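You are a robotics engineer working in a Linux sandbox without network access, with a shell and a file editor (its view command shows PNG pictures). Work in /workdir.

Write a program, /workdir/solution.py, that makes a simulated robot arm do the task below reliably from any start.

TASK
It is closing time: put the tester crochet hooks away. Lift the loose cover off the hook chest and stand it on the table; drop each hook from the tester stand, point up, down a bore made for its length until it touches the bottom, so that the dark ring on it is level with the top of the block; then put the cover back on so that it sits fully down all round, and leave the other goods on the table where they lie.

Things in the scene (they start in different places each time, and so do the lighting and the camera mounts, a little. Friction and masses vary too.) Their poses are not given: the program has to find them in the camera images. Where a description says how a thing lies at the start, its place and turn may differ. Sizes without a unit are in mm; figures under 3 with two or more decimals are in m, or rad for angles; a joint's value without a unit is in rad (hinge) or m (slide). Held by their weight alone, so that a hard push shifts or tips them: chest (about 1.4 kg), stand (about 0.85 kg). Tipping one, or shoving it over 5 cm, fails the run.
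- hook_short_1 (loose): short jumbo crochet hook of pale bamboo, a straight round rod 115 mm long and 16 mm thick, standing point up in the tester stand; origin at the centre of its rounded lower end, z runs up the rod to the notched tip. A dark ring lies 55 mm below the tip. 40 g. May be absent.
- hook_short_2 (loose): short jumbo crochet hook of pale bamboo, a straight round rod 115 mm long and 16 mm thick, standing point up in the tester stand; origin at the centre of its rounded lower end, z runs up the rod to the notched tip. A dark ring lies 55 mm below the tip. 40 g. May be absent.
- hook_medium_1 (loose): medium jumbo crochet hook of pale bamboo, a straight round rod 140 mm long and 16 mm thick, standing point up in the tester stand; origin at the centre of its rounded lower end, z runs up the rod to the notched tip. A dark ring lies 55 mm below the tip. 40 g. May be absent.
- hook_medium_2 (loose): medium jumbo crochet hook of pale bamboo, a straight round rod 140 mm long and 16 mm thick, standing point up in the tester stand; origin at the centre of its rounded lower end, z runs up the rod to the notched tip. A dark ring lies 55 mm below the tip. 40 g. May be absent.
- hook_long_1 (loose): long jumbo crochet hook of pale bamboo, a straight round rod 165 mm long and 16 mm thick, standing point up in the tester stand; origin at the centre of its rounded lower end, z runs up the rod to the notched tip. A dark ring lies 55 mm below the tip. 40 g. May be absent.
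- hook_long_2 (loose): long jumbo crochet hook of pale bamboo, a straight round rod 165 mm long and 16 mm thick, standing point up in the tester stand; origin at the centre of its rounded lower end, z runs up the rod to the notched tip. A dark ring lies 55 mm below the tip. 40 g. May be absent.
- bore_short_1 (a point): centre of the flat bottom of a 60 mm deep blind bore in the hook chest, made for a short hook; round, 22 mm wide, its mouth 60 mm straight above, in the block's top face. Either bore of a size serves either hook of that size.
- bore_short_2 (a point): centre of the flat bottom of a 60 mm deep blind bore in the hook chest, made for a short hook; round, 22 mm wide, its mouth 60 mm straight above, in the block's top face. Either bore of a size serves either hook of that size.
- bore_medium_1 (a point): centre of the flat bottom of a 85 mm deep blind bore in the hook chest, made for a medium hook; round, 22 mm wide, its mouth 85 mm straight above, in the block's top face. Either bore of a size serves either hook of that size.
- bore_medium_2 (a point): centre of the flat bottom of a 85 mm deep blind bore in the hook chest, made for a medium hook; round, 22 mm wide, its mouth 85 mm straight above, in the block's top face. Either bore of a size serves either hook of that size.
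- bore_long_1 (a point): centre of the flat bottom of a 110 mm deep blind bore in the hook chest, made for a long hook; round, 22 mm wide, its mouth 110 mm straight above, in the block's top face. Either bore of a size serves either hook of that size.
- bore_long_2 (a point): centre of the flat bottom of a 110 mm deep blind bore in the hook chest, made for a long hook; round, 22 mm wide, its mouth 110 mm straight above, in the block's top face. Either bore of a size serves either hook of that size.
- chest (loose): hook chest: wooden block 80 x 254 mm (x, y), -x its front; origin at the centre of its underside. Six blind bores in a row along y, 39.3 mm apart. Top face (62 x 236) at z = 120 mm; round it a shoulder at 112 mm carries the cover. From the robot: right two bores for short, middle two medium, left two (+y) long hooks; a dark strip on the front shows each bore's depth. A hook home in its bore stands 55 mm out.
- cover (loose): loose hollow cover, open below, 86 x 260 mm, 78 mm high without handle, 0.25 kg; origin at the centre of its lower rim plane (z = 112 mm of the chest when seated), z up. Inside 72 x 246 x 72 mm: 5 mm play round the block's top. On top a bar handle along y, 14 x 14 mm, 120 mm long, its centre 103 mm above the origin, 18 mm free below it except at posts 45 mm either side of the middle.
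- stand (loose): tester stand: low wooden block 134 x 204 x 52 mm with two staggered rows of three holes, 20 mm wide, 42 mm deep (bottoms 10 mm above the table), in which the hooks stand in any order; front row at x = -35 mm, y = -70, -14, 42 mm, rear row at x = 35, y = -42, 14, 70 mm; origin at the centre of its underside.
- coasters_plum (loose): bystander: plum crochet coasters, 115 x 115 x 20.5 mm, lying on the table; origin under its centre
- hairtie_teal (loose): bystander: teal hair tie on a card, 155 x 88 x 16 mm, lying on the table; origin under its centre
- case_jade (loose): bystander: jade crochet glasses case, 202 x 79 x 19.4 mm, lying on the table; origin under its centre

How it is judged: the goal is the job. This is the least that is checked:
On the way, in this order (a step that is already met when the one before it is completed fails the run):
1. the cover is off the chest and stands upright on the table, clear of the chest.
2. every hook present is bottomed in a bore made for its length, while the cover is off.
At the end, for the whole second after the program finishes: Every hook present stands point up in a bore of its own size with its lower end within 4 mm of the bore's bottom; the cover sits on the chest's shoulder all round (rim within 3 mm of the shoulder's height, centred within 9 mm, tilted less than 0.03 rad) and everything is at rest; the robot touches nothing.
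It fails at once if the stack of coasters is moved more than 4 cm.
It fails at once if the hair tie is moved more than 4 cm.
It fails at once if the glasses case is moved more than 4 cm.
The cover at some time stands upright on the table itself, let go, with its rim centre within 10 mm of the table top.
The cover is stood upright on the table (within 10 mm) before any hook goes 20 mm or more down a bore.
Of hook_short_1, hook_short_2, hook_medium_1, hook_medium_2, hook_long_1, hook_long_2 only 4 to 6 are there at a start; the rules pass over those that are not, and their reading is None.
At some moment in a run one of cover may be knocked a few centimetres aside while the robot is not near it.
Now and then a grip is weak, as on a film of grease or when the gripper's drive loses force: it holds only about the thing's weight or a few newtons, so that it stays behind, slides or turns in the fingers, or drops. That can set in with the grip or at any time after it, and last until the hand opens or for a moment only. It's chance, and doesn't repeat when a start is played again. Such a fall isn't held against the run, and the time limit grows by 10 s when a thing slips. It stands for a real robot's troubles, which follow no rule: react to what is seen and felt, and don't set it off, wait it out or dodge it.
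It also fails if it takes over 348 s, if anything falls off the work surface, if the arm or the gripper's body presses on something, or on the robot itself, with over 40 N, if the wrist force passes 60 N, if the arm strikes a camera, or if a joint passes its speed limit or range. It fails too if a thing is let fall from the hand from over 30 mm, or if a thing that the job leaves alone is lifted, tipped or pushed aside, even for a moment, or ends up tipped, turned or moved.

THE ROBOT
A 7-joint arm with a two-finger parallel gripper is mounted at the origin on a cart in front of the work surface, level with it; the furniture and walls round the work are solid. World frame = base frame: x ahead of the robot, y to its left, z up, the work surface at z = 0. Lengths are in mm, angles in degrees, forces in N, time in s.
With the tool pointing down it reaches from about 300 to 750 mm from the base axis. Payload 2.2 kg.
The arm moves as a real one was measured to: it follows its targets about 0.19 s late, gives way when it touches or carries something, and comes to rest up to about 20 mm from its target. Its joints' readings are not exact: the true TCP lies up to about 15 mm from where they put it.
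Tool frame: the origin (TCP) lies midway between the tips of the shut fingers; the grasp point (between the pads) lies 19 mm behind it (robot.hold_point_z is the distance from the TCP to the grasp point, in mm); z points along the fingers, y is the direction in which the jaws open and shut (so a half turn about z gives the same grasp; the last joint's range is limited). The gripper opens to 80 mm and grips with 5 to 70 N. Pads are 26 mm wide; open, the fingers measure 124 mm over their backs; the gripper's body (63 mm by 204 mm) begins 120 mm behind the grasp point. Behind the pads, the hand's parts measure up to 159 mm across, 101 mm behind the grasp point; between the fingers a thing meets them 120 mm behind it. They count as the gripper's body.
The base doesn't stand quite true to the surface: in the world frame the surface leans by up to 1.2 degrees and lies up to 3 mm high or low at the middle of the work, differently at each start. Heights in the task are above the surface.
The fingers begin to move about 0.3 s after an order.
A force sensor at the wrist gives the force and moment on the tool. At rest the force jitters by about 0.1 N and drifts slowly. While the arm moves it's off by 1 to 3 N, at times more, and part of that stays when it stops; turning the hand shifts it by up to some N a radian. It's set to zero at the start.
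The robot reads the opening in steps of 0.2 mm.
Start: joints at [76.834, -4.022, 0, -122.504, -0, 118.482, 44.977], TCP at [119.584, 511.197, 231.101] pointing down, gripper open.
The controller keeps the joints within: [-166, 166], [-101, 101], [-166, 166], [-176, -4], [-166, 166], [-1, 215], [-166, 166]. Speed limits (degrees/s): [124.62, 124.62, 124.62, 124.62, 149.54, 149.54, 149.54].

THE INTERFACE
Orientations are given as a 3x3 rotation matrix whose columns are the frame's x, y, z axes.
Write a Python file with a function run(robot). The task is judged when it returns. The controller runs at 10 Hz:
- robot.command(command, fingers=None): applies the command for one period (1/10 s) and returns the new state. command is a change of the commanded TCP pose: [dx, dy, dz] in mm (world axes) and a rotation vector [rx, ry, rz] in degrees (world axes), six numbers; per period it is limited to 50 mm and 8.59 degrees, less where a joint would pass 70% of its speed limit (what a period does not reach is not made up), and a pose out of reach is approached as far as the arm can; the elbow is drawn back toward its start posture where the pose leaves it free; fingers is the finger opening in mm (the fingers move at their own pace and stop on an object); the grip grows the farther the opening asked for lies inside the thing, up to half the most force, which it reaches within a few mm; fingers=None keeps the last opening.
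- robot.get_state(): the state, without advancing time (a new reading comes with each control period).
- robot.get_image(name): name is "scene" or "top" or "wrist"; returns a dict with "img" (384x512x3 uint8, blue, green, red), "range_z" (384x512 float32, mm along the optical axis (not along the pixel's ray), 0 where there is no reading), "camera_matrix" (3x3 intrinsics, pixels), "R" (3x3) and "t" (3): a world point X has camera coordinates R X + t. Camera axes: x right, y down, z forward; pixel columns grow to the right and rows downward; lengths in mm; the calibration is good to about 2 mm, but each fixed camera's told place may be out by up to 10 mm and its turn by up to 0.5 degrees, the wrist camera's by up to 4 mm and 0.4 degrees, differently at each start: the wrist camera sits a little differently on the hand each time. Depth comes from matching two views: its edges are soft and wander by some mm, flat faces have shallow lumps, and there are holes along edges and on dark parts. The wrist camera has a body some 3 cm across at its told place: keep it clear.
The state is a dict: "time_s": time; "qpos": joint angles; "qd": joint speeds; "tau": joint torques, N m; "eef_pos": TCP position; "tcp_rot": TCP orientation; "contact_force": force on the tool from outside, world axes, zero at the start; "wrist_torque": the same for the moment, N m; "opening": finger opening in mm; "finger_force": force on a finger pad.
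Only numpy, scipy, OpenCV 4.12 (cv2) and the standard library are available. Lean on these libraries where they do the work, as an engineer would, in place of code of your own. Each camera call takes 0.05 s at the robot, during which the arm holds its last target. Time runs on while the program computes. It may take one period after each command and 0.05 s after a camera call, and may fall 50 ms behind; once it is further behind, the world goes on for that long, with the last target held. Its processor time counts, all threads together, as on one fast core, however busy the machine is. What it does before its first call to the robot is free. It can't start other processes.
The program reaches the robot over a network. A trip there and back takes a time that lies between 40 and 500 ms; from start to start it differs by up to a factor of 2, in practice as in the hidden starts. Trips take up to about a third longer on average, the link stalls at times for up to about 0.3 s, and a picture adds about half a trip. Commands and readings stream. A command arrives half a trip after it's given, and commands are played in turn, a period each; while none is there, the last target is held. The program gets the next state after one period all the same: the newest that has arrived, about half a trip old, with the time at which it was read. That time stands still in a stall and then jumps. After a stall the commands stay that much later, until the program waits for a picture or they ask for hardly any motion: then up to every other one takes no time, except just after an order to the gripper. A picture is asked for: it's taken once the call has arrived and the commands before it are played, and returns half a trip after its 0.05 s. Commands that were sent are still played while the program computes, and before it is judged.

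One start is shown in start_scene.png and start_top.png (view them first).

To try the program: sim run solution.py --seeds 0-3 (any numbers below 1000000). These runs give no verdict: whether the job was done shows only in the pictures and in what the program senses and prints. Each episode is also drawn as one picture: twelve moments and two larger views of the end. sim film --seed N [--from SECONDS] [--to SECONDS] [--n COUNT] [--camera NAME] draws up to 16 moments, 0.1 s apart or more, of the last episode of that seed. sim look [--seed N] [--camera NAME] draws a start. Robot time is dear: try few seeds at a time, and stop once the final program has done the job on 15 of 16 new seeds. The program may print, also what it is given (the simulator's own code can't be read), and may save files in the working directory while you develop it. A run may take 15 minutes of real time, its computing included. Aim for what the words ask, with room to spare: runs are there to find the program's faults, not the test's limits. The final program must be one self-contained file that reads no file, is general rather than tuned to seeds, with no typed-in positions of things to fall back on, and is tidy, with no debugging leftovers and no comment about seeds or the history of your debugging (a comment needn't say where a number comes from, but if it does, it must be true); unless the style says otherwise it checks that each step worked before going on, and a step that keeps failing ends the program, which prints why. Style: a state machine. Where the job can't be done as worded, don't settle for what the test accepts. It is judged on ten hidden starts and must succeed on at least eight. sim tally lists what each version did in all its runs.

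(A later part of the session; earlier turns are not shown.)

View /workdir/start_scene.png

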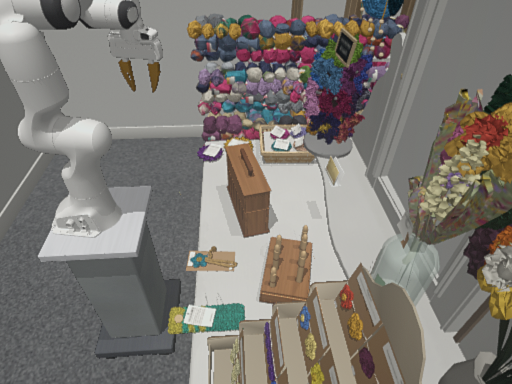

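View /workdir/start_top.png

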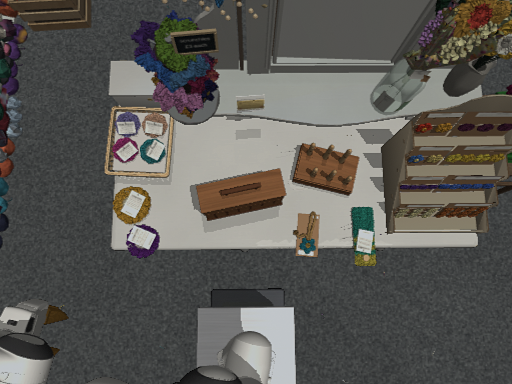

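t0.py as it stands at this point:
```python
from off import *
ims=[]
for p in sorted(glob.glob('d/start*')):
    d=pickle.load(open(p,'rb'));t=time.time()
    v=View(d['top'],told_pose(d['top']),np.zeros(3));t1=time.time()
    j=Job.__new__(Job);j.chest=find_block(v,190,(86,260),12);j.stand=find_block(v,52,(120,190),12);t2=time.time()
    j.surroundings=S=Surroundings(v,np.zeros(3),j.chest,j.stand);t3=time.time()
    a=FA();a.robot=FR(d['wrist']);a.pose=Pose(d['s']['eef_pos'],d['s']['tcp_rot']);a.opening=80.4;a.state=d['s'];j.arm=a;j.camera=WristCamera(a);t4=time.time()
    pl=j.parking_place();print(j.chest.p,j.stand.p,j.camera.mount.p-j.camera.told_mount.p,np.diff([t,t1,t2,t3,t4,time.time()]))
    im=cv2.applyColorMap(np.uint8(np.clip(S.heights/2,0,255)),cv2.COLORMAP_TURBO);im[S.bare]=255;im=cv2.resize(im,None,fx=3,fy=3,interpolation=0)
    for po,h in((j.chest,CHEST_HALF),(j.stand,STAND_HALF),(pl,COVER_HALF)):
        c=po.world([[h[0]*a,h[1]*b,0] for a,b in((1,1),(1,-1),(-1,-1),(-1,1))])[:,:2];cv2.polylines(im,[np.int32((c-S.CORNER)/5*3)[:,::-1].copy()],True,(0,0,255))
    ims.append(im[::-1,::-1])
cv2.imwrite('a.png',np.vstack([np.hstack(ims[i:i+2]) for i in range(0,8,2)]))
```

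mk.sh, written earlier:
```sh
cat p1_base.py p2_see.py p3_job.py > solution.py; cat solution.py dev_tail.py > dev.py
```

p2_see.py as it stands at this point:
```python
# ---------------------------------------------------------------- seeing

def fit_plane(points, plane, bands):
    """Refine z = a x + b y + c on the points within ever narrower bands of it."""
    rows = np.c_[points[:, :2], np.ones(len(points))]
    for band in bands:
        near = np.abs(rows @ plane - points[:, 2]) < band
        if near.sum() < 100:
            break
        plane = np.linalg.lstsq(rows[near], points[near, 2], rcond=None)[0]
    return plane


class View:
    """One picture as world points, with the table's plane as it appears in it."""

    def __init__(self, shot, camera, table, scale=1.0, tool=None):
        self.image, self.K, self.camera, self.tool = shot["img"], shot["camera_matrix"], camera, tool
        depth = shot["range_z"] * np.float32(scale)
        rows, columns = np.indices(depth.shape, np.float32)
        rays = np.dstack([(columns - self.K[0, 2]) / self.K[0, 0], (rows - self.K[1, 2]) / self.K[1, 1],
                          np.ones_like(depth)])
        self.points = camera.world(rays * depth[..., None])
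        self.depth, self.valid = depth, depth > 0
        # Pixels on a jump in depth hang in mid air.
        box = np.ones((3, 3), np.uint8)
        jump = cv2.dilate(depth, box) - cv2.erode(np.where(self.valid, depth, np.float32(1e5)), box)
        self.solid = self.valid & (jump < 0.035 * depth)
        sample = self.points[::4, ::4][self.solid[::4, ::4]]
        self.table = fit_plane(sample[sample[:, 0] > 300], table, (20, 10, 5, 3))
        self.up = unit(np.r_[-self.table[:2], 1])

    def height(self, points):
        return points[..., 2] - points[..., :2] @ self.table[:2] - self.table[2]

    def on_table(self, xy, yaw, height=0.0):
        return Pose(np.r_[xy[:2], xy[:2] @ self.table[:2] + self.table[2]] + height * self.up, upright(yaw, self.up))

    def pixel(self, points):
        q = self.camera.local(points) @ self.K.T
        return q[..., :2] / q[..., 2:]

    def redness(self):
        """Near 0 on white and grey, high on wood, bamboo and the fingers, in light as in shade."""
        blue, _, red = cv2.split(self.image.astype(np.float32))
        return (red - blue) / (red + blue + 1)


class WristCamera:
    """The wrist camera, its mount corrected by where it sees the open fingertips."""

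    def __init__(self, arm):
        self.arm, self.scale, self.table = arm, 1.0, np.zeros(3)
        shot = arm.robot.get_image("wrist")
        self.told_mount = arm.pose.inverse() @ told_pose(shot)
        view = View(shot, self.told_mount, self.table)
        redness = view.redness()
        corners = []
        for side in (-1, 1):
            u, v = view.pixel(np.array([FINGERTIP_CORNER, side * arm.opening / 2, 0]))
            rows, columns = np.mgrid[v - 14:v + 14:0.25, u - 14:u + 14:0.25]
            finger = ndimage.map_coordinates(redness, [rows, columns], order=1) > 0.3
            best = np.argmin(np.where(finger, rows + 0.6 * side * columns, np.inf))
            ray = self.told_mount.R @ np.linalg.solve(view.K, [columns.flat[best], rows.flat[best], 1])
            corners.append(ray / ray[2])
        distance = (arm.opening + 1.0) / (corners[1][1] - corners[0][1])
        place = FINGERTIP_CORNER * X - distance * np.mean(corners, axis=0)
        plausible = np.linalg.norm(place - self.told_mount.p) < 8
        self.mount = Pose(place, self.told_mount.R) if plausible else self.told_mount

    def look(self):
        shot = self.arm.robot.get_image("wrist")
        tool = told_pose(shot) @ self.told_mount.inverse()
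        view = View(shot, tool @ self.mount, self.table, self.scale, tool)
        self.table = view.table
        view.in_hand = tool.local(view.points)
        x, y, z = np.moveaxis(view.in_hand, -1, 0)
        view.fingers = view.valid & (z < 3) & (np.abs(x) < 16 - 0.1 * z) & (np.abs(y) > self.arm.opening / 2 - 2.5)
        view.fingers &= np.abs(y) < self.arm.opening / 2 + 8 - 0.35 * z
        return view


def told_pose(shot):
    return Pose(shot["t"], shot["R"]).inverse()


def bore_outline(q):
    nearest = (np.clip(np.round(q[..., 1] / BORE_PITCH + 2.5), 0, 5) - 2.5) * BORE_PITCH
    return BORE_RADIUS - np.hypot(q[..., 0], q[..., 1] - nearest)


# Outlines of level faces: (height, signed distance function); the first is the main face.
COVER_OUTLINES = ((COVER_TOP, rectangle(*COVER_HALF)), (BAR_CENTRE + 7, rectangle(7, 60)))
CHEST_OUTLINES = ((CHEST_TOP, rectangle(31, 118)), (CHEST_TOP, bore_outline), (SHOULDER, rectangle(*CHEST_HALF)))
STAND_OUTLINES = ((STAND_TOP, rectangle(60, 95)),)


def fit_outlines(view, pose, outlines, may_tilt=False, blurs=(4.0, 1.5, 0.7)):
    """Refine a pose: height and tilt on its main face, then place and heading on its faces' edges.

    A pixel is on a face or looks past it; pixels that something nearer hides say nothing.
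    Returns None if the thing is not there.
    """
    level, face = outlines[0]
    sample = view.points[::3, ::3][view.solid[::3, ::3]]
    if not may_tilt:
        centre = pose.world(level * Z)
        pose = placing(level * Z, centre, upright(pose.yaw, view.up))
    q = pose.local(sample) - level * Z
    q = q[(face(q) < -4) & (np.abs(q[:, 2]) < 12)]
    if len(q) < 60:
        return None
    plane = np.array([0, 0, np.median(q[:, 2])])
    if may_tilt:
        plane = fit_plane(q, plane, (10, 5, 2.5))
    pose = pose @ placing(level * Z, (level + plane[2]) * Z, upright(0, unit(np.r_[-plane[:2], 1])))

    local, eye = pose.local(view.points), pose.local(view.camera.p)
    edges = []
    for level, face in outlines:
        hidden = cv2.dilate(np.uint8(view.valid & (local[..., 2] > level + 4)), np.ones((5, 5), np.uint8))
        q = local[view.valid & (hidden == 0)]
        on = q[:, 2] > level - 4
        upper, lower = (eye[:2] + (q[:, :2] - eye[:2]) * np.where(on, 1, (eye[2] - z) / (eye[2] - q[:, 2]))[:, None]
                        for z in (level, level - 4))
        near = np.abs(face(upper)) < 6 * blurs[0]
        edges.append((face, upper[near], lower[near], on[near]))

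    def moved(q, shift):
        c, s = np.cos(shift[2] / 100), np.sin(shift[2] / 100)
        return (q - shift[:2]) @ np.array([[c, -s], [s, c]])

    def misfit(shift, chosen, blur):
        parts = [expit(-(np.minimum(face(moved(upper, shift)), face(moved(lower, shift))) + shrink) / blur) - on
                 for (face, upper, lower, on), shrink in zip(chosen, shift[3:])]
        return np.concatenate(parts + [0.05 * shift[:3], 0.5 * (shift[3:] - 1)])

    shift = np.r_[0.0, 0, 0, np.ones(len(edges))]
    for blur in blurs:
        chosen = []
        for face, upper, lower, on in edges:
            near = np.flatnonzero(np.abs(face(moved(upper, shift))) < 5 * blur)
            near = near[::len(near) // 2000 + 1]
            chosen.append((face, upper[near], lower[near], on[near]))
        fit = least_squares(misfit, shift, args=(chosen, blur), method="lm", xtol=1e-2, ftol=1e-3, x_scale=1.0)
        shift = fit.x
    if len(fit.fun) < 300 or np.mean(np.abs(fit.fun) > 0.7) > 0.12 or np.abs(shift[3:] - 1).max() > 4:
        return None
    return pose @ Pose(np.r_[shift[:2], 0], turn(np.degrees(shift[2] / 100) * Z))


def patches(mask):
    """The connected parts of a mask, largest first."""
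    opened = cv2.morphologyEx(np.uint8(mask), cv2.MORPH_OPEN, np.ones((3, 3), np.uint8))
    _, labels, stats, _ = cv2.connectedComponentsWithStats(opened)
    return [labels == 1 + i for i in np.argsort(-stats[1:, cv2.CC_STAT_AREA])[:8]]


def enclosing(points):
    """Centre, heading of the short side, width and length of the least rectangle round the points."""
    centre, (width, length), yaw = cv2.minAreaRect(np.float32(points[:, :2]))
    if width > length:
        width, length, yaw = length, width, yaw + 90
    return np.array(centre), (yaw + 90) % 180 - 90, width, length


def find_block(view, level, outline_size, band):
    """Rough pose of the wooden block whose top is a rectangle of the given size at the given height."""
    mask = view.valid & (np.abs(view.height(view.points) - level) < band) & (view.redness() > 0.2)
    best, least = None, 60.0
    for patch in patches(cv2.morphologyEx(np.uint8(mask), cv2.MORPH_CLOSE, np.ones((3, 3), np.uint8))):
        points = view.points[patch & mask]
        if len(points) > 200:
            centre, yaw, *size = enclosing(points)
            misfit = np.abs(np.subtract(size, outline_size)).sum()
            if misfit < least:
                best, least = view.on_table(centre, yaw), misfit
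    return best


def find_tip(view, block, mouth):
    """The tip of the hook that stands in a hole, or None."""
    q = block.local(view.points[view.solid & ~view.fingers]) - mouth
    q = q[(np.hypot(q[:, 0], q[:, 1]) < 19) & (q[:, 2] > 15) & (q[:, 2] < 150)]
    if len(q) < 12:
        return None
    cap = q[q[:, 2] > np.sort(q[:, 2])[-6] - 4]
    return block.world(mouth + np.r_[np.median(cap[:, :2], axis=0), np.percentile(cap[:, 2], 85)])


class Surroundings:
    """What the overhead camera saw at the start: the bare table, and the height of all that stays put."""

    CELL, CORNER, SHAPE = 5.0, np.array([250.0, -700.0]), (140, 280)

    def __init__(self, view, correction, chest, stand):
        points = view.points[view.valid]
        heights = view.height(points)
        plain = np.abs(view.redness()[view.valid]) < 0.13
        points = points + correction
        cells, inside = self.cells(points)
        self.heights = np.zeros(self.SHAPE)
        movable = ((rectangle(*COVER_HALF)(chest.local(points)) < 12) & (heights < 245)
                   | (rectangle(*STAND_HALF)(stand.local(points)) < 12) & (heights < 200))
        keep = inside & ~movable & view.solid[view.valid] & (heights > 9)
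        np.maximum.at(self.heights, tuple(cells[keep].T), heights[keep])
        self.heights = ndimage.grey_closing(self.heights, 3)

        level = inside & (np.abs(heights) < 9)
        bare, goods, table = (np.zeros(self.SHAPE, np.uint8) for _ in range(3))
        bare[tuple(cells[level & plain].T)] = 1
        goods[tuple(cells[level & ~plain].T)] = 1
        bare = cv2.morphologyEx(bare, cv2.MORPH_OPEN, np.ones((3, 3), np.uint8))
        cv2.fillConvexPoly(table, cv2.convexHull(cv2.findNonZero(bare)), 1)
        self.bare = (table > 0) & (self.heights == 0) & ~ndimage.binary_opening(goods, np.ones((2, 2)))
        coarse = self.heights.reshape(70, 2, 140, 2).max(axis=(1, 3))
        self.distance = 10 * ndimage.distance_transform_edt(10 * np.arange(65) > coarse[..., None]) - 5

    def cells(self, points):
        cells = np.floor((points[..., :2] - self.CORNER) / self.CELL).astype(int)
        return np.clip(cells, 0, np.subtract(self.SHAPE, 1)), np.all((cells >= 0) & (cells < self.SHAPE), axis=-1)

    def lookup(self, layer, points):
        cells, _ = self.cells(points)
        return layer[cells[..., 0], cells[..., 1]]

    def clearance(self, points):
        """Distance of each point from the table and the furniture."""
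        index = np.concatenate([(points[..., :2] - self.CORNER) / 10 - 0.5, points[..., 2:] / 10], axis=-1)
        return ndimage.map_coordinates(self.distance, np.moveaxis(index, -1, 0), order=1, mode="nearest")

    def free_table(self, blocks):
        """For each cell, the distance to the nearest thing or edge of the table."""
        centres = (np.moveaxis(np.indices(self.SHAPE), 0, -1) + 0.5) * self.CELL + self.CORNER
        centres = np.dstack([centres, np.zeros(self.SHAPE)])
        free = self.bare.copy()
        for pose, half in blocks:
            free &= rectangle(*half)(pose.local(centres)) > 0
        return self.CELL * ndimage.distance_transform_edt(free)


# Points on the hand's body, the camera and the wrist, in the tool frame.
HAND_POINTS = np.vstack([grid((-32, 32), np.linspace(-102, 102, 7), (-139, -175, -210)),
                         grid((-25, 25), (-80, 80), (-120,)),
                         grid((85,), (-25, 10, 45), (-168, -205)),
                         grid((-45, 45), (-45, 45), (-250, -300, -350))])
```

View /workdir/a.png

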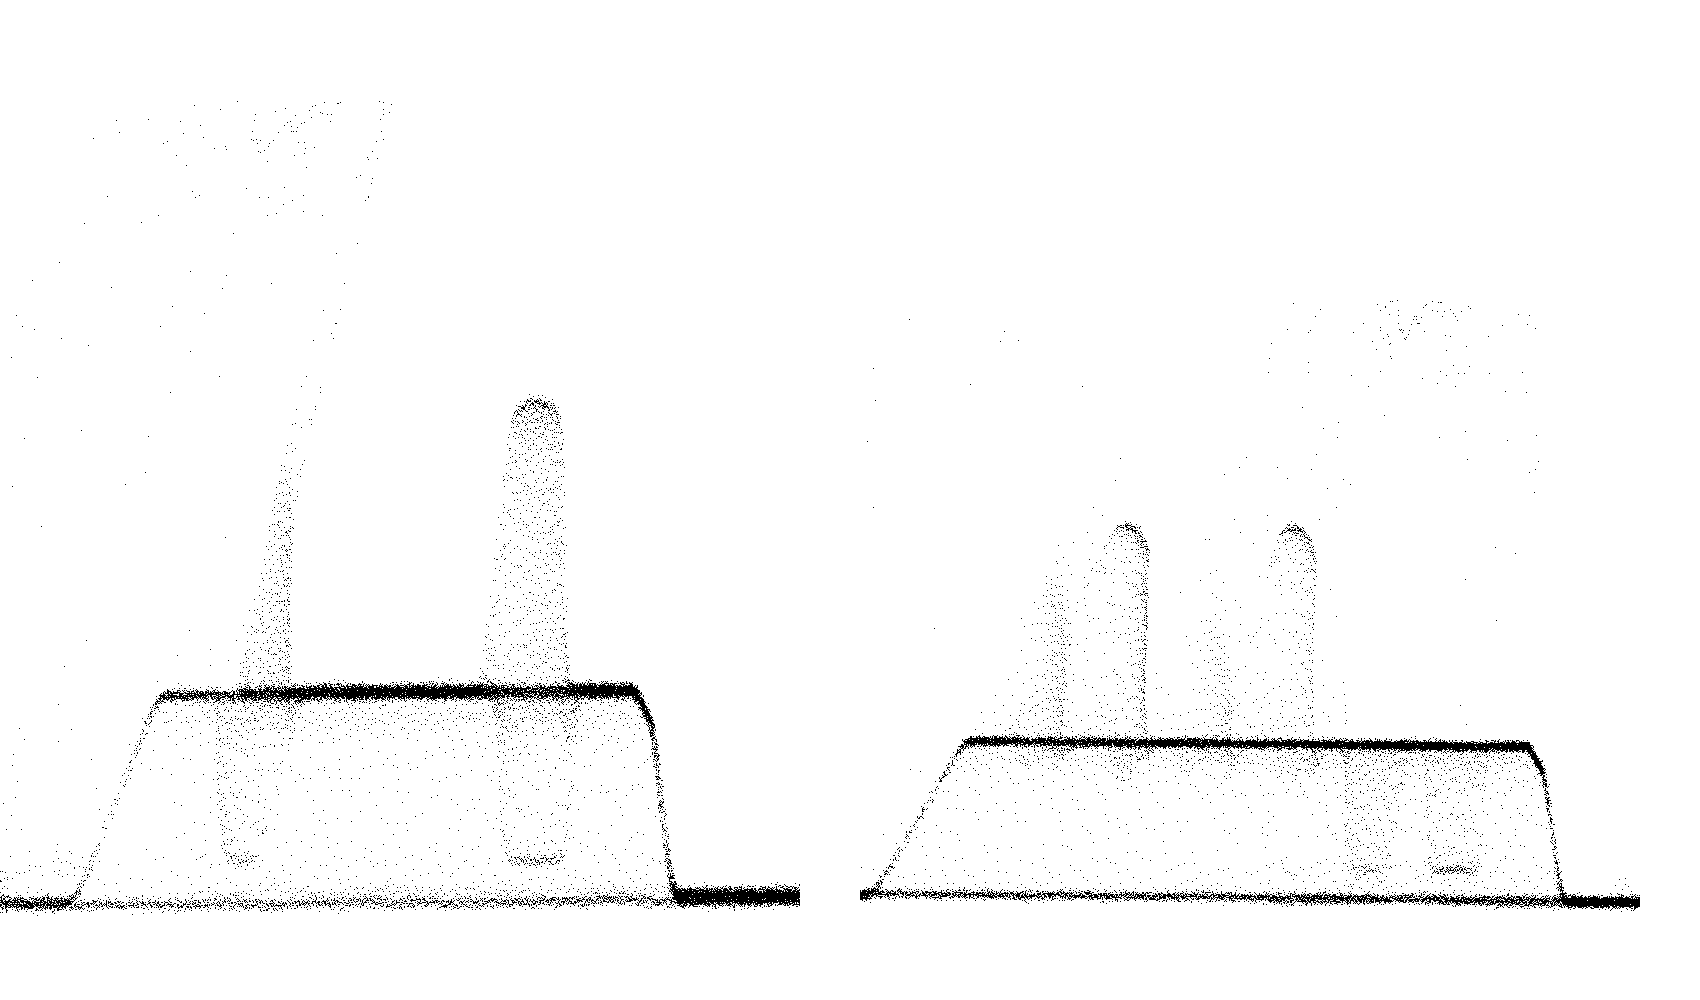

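```bash
cd /workdir; python3 - <<'E'
s=open('p2_see.py').read()
old=s[s.index("        points = view.points[view.valid]\n        heights = view.height(points)"):s.index("        self.heights = ndimage.grey_closing")]
new='''        points = view.points + correction
        heights = cv2.medianBlur(np.float32(np.where(view.valid, view.height(view.points), 0)), 5)
        movable = ((rectangle(*COVER_HALF)(chest.local(points)) < 8) & (heights < 245)
                   | (rectangle(*STAND_HALF)(stand.local(points)) < 8) & (heights < 200))
        cells, inside = self.cells(points)
        inside &= view.valid & ~ndimage.binary_dilation(movable & view.valid, iterations=4)
        plain = np.abs(view.redness()) < 0.13
        self.heights = np.zeros(self.SHAPE)
        keep = inside & view.solid & (heights > 11)
        np.maximum.at(self.heights, tuple(cells[keep].T), heights[keep])
'''
s=s.replace(old,new)
open('p2_see.py','w').write(s)
E
sh mk.sh; rm a.png; python3 t0.py
```

View /workdir/a.png

```text
[  0.0 s] parking (array([420.,  60.,   0.]), np.int64(-5)) 45.53965092391798
[551.78  11.07   6.75] [ 589.47 -311.69    7.58] [-0.25  0.88  1.44] [0.08 0.03 0.25 0.02 0.06]
[  0.0 s] parking (array([480.,  40.,   0.]), np.int64(-10)) 50.050483931910655
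[607.83 -56.78   1.62] [ 596.34 -329.45   -2.1 ] [ 2.55  0.37 -1.47] [0.02 0.02 0.27 0.02 0.09]
[  0.0 s] parking (array([420.,  50.,   0.]), np.int64(5)) 44.78582885970501
[568.29  53.86  -5.59] [ 594.88 -226.02   -7.36] [1.4  3.78 0.66] [0.01 0.03 0.17 0.01 0.08]
[  0.0 s] parking (array([606., -20.,   0.]), np.int64(-15)) 40.58068692461287
[482.44  22.76   7.18] [ 584.23 -311.49    3.51] [2.06 0.01 0.41] [0.01 0.01 0.11 0.02 0.08]
[  0.0 s] parking (array([420.,  90.,   0.]), np.int64(-10)) 40.94128179941953
[542.71  39.9   -5.22] [ 575.73 -247.56   -4.84] [-1.01  0.98 -2.66] [0.01 0.02 0.15 0.02 0.07]
[  0.0 s] parking (array([408.,  40.,   0.]), np.int64(-5)) 26.26037618823658
[525.69  37.11  10.82] [ 563.51 -283.38   10.98] [-0.07  0.02  3.37] [0.01 0.02 0.09 0.01 0.04]
[  0.0 s] parking (array([456.,  50.,   0.]), np.int64(5)) 50.7437125766251
[595.29  53.95  -5.6 ] [ 554.14 -230.49   -9.03] [-2.8  -0.05 -2.29] [0.01 0.01 0.08 0.01 0.04]
[  0.0 s] parking (array([456.,  50.,   0.]), np.int64(5)) 50.38569541531878
[601.65  35.2    3.84] [ 602.38 -232.24    0.24] [0.02 2.1  1.09] [0.01 0.01 0.09 0.01 0.05]
```

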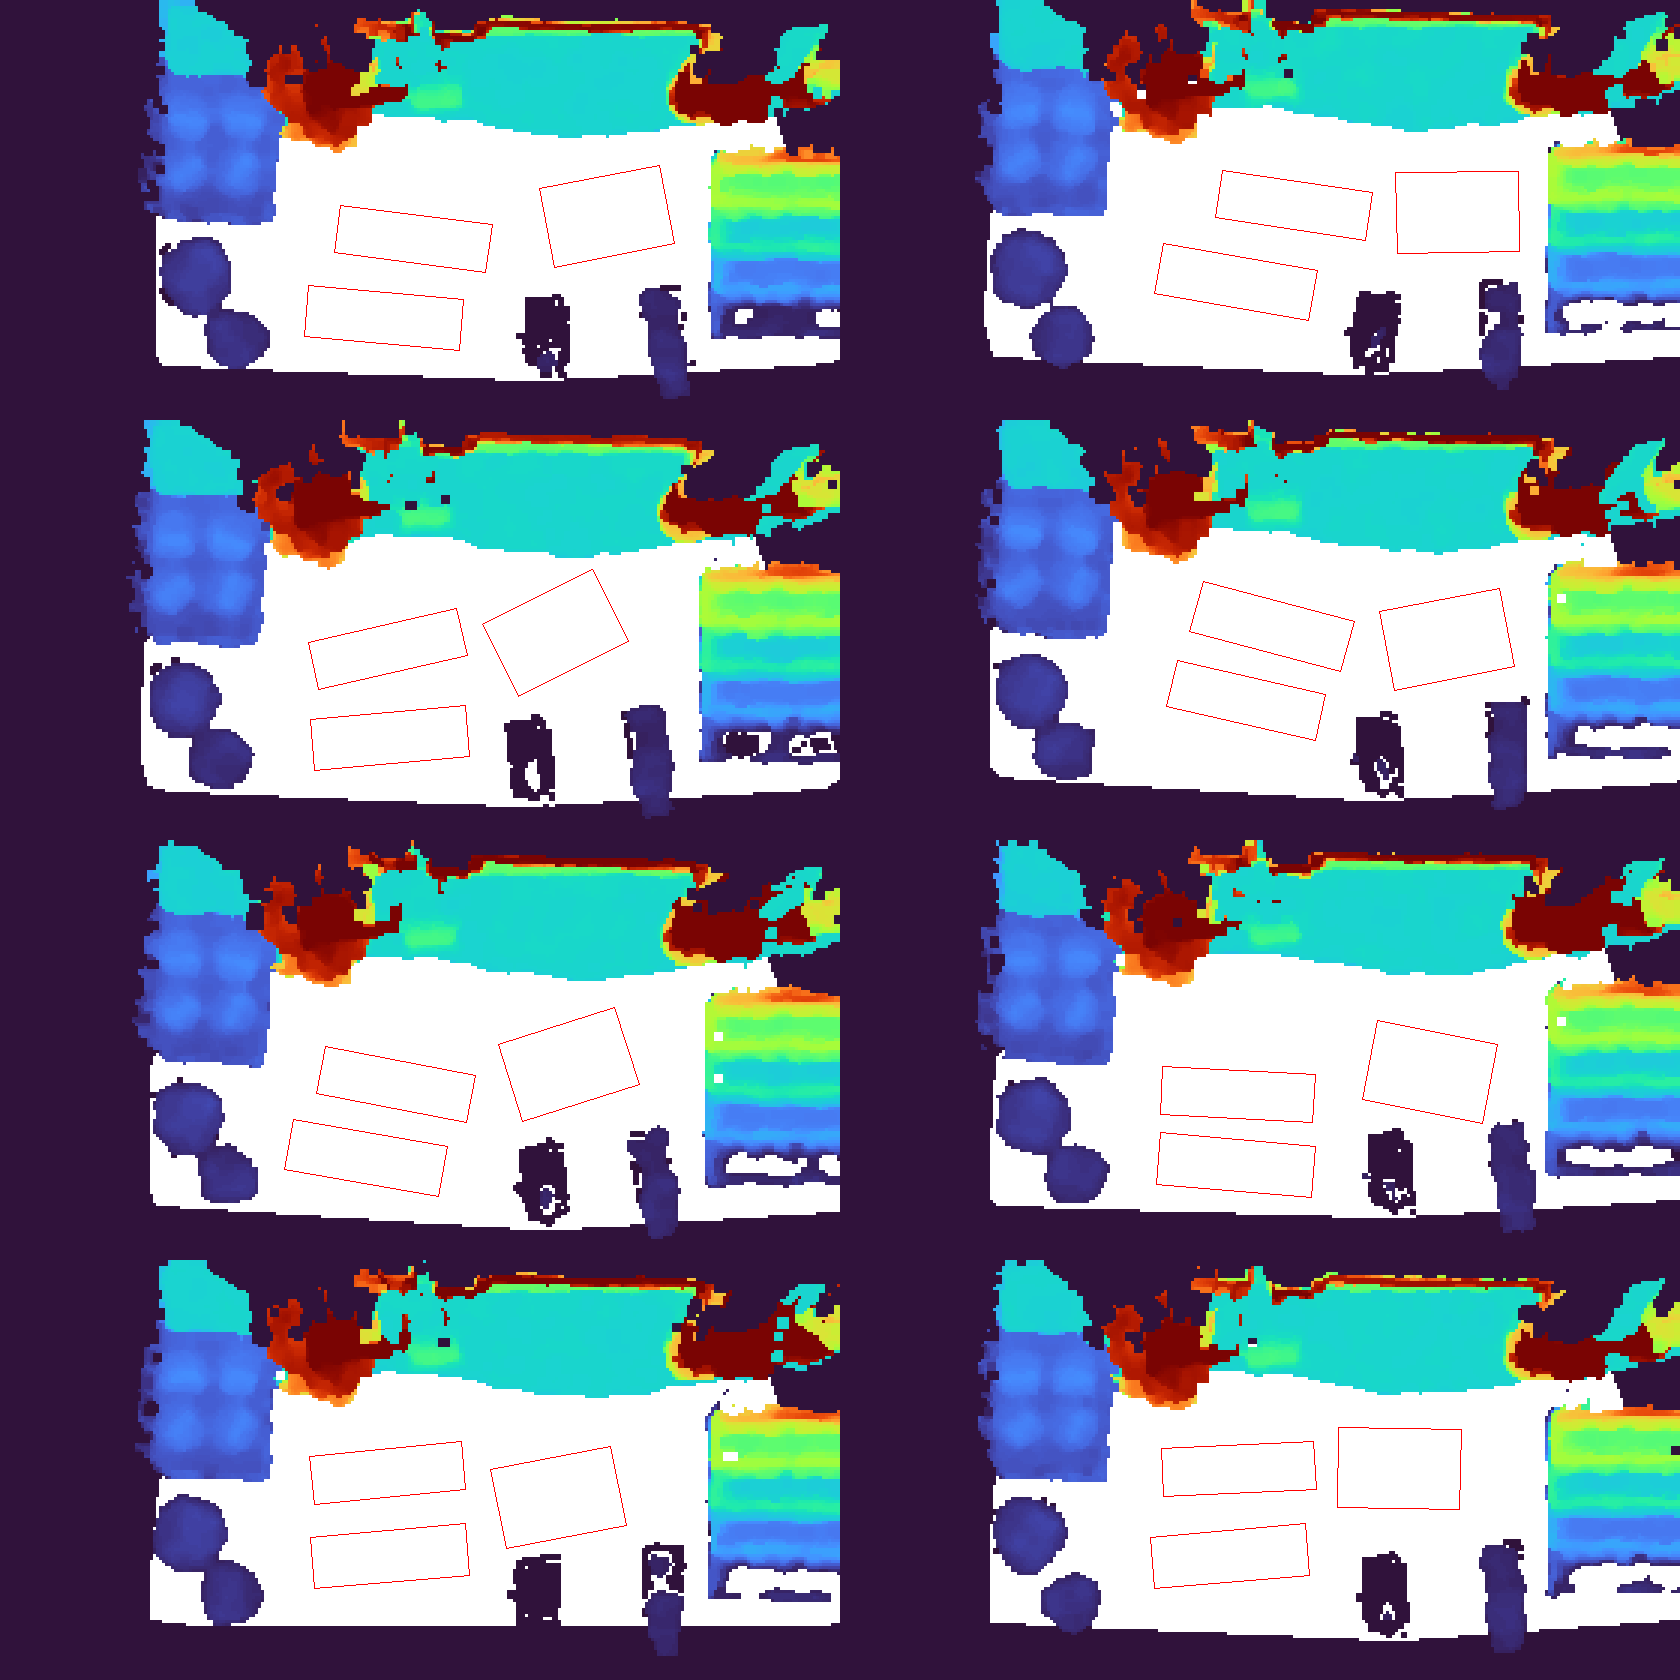

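```bash
cd /workdir; python3 - <<'E'
s=open('p2_see.py').read()
s=s.replace("bare = cv2.morphologyEx(bare, cv2.MORPH_OPEN, np.ones((3, 3), np.uint8))","bare = cv2.morphologyEx(cv2.medianBlur(bare, 3), cv2.MORPH_OPEN, np.ones((11, 11), np.uint8))")
open('p2_see.py','w').write(s)
E
sh mk.sh; sim run dev.py --seeds 0
```

```text
seed 0: ran (86.42 s, 0.94 s of it while the program computed)
  peaks (forces smoothed over 0.04 s; joint_speed as a share of its limit): {'wrist_N': 6.8, 'joint_speed': 0.41}
  printed:
    [ 10.7 s] parking (array([630., -30.,   0.]), np.int64(-5)) 39.520639831366886
    [ 16.1 s] parked True [ 0.87  1.28 -2.78]
    [ 18.2 s] -0.022910065537312008 0.044687542994269074
    [ 20.4 s] chest [-2.38  1.11 -3.35] 0.1933045542111742
    [ 20.4 s] [None, None, None, None, None, None]
    [ 23.5 s] hook 0 [  0.72   1.53 122.78] 164.78239492606977
    [ 23.5 s] hook 1 [ 0.64 -0.37 97.56] 139.56018305593813
    [ 23.5 s] hook 3 [-1.18  0.59 72.85] 114.85105936583173
    [ 23.5 s] hook 4 [-1.09 -1.11 73.23] 115.23003961338345
    [ 23.5 s] clear [39, 23, 57, 16, 74, 28, 77, 16, 24, 46]
    [ 26.1 s] tip [ 0.53  0.46 -1.79]
    [ 29.6 s] grip 13.122
    [ 34.3 s] chest [0.6  1.49 0.54] -0.08023285603114516
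    [ 41.4 s] in True [   0.72    0.23 -111.64] 110.0
    [ 43.4 s] tip [ 1.76  0.   54.5 ]
    [ 43.4 s] clear [86, 67, 107, 52, 115, 54, 102, 55, 52, 64]
    [ 46.8 s] tip [-0.03  2.54 -0.45]
    [ 49.6 s] grip 13.122
    [ 53.4 s] chest [-0.02 -2.09 -0.21] 0.07367978716245283
    [ 58.2 s] in True [ -0.24   0.13 -86.98] 85.0
    [ 60.1 s] tip [ 1.64  0.73 54.67]
    [ 60.1 s] clear [63, 66, 65, 73, 63, 76, 64, 75, 78, 76]
    [ 63.0 s] tip [ 1.84  5.06 -0.62]
    [ 65.8 s] grip 13.122
    [ 69.4 s] chest [-0.42 -1.99 -0.8 ] 0.10659796456285875
    [ 74.0 s] in True [  0.21  -0.1  -58.31] 60.0
    [ 76.1 s] tip [ 2.08  0.01 54.76]
    [ 76.1 s] clear [40, 44, 44, 27, 62, 26, 53, 23, 26, 23]
    [ 79.2 s] tip [ 2.28  3.1  -1.3 ]
    [ 83.7 s] grip 11.907
    Traceback (most recent call last):
      File "/workdir/dev.py", line 881, in run
        _run(W())
        ~~~~^^^^^
      File "/workdir/dev.py", line 847, in run
        job.run()
        ~~~~~~~^^
      File "/workdir/dev.py", line 607, in run
        state = state()
      File "/workdir/dev.py", line 827, in insert_hook
        self.say(f"chest {self.chest.local(chest.p)} {chest.yaw - self.chest.yaw}")
                                           ^^^^^^^
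    AttributeError: 'NoneType' object has no attribute 'p'
    
    d/run_16901063.pkl
seed 0 drawn, picture: /workdir/pics/film_12_0.png
1 run
```

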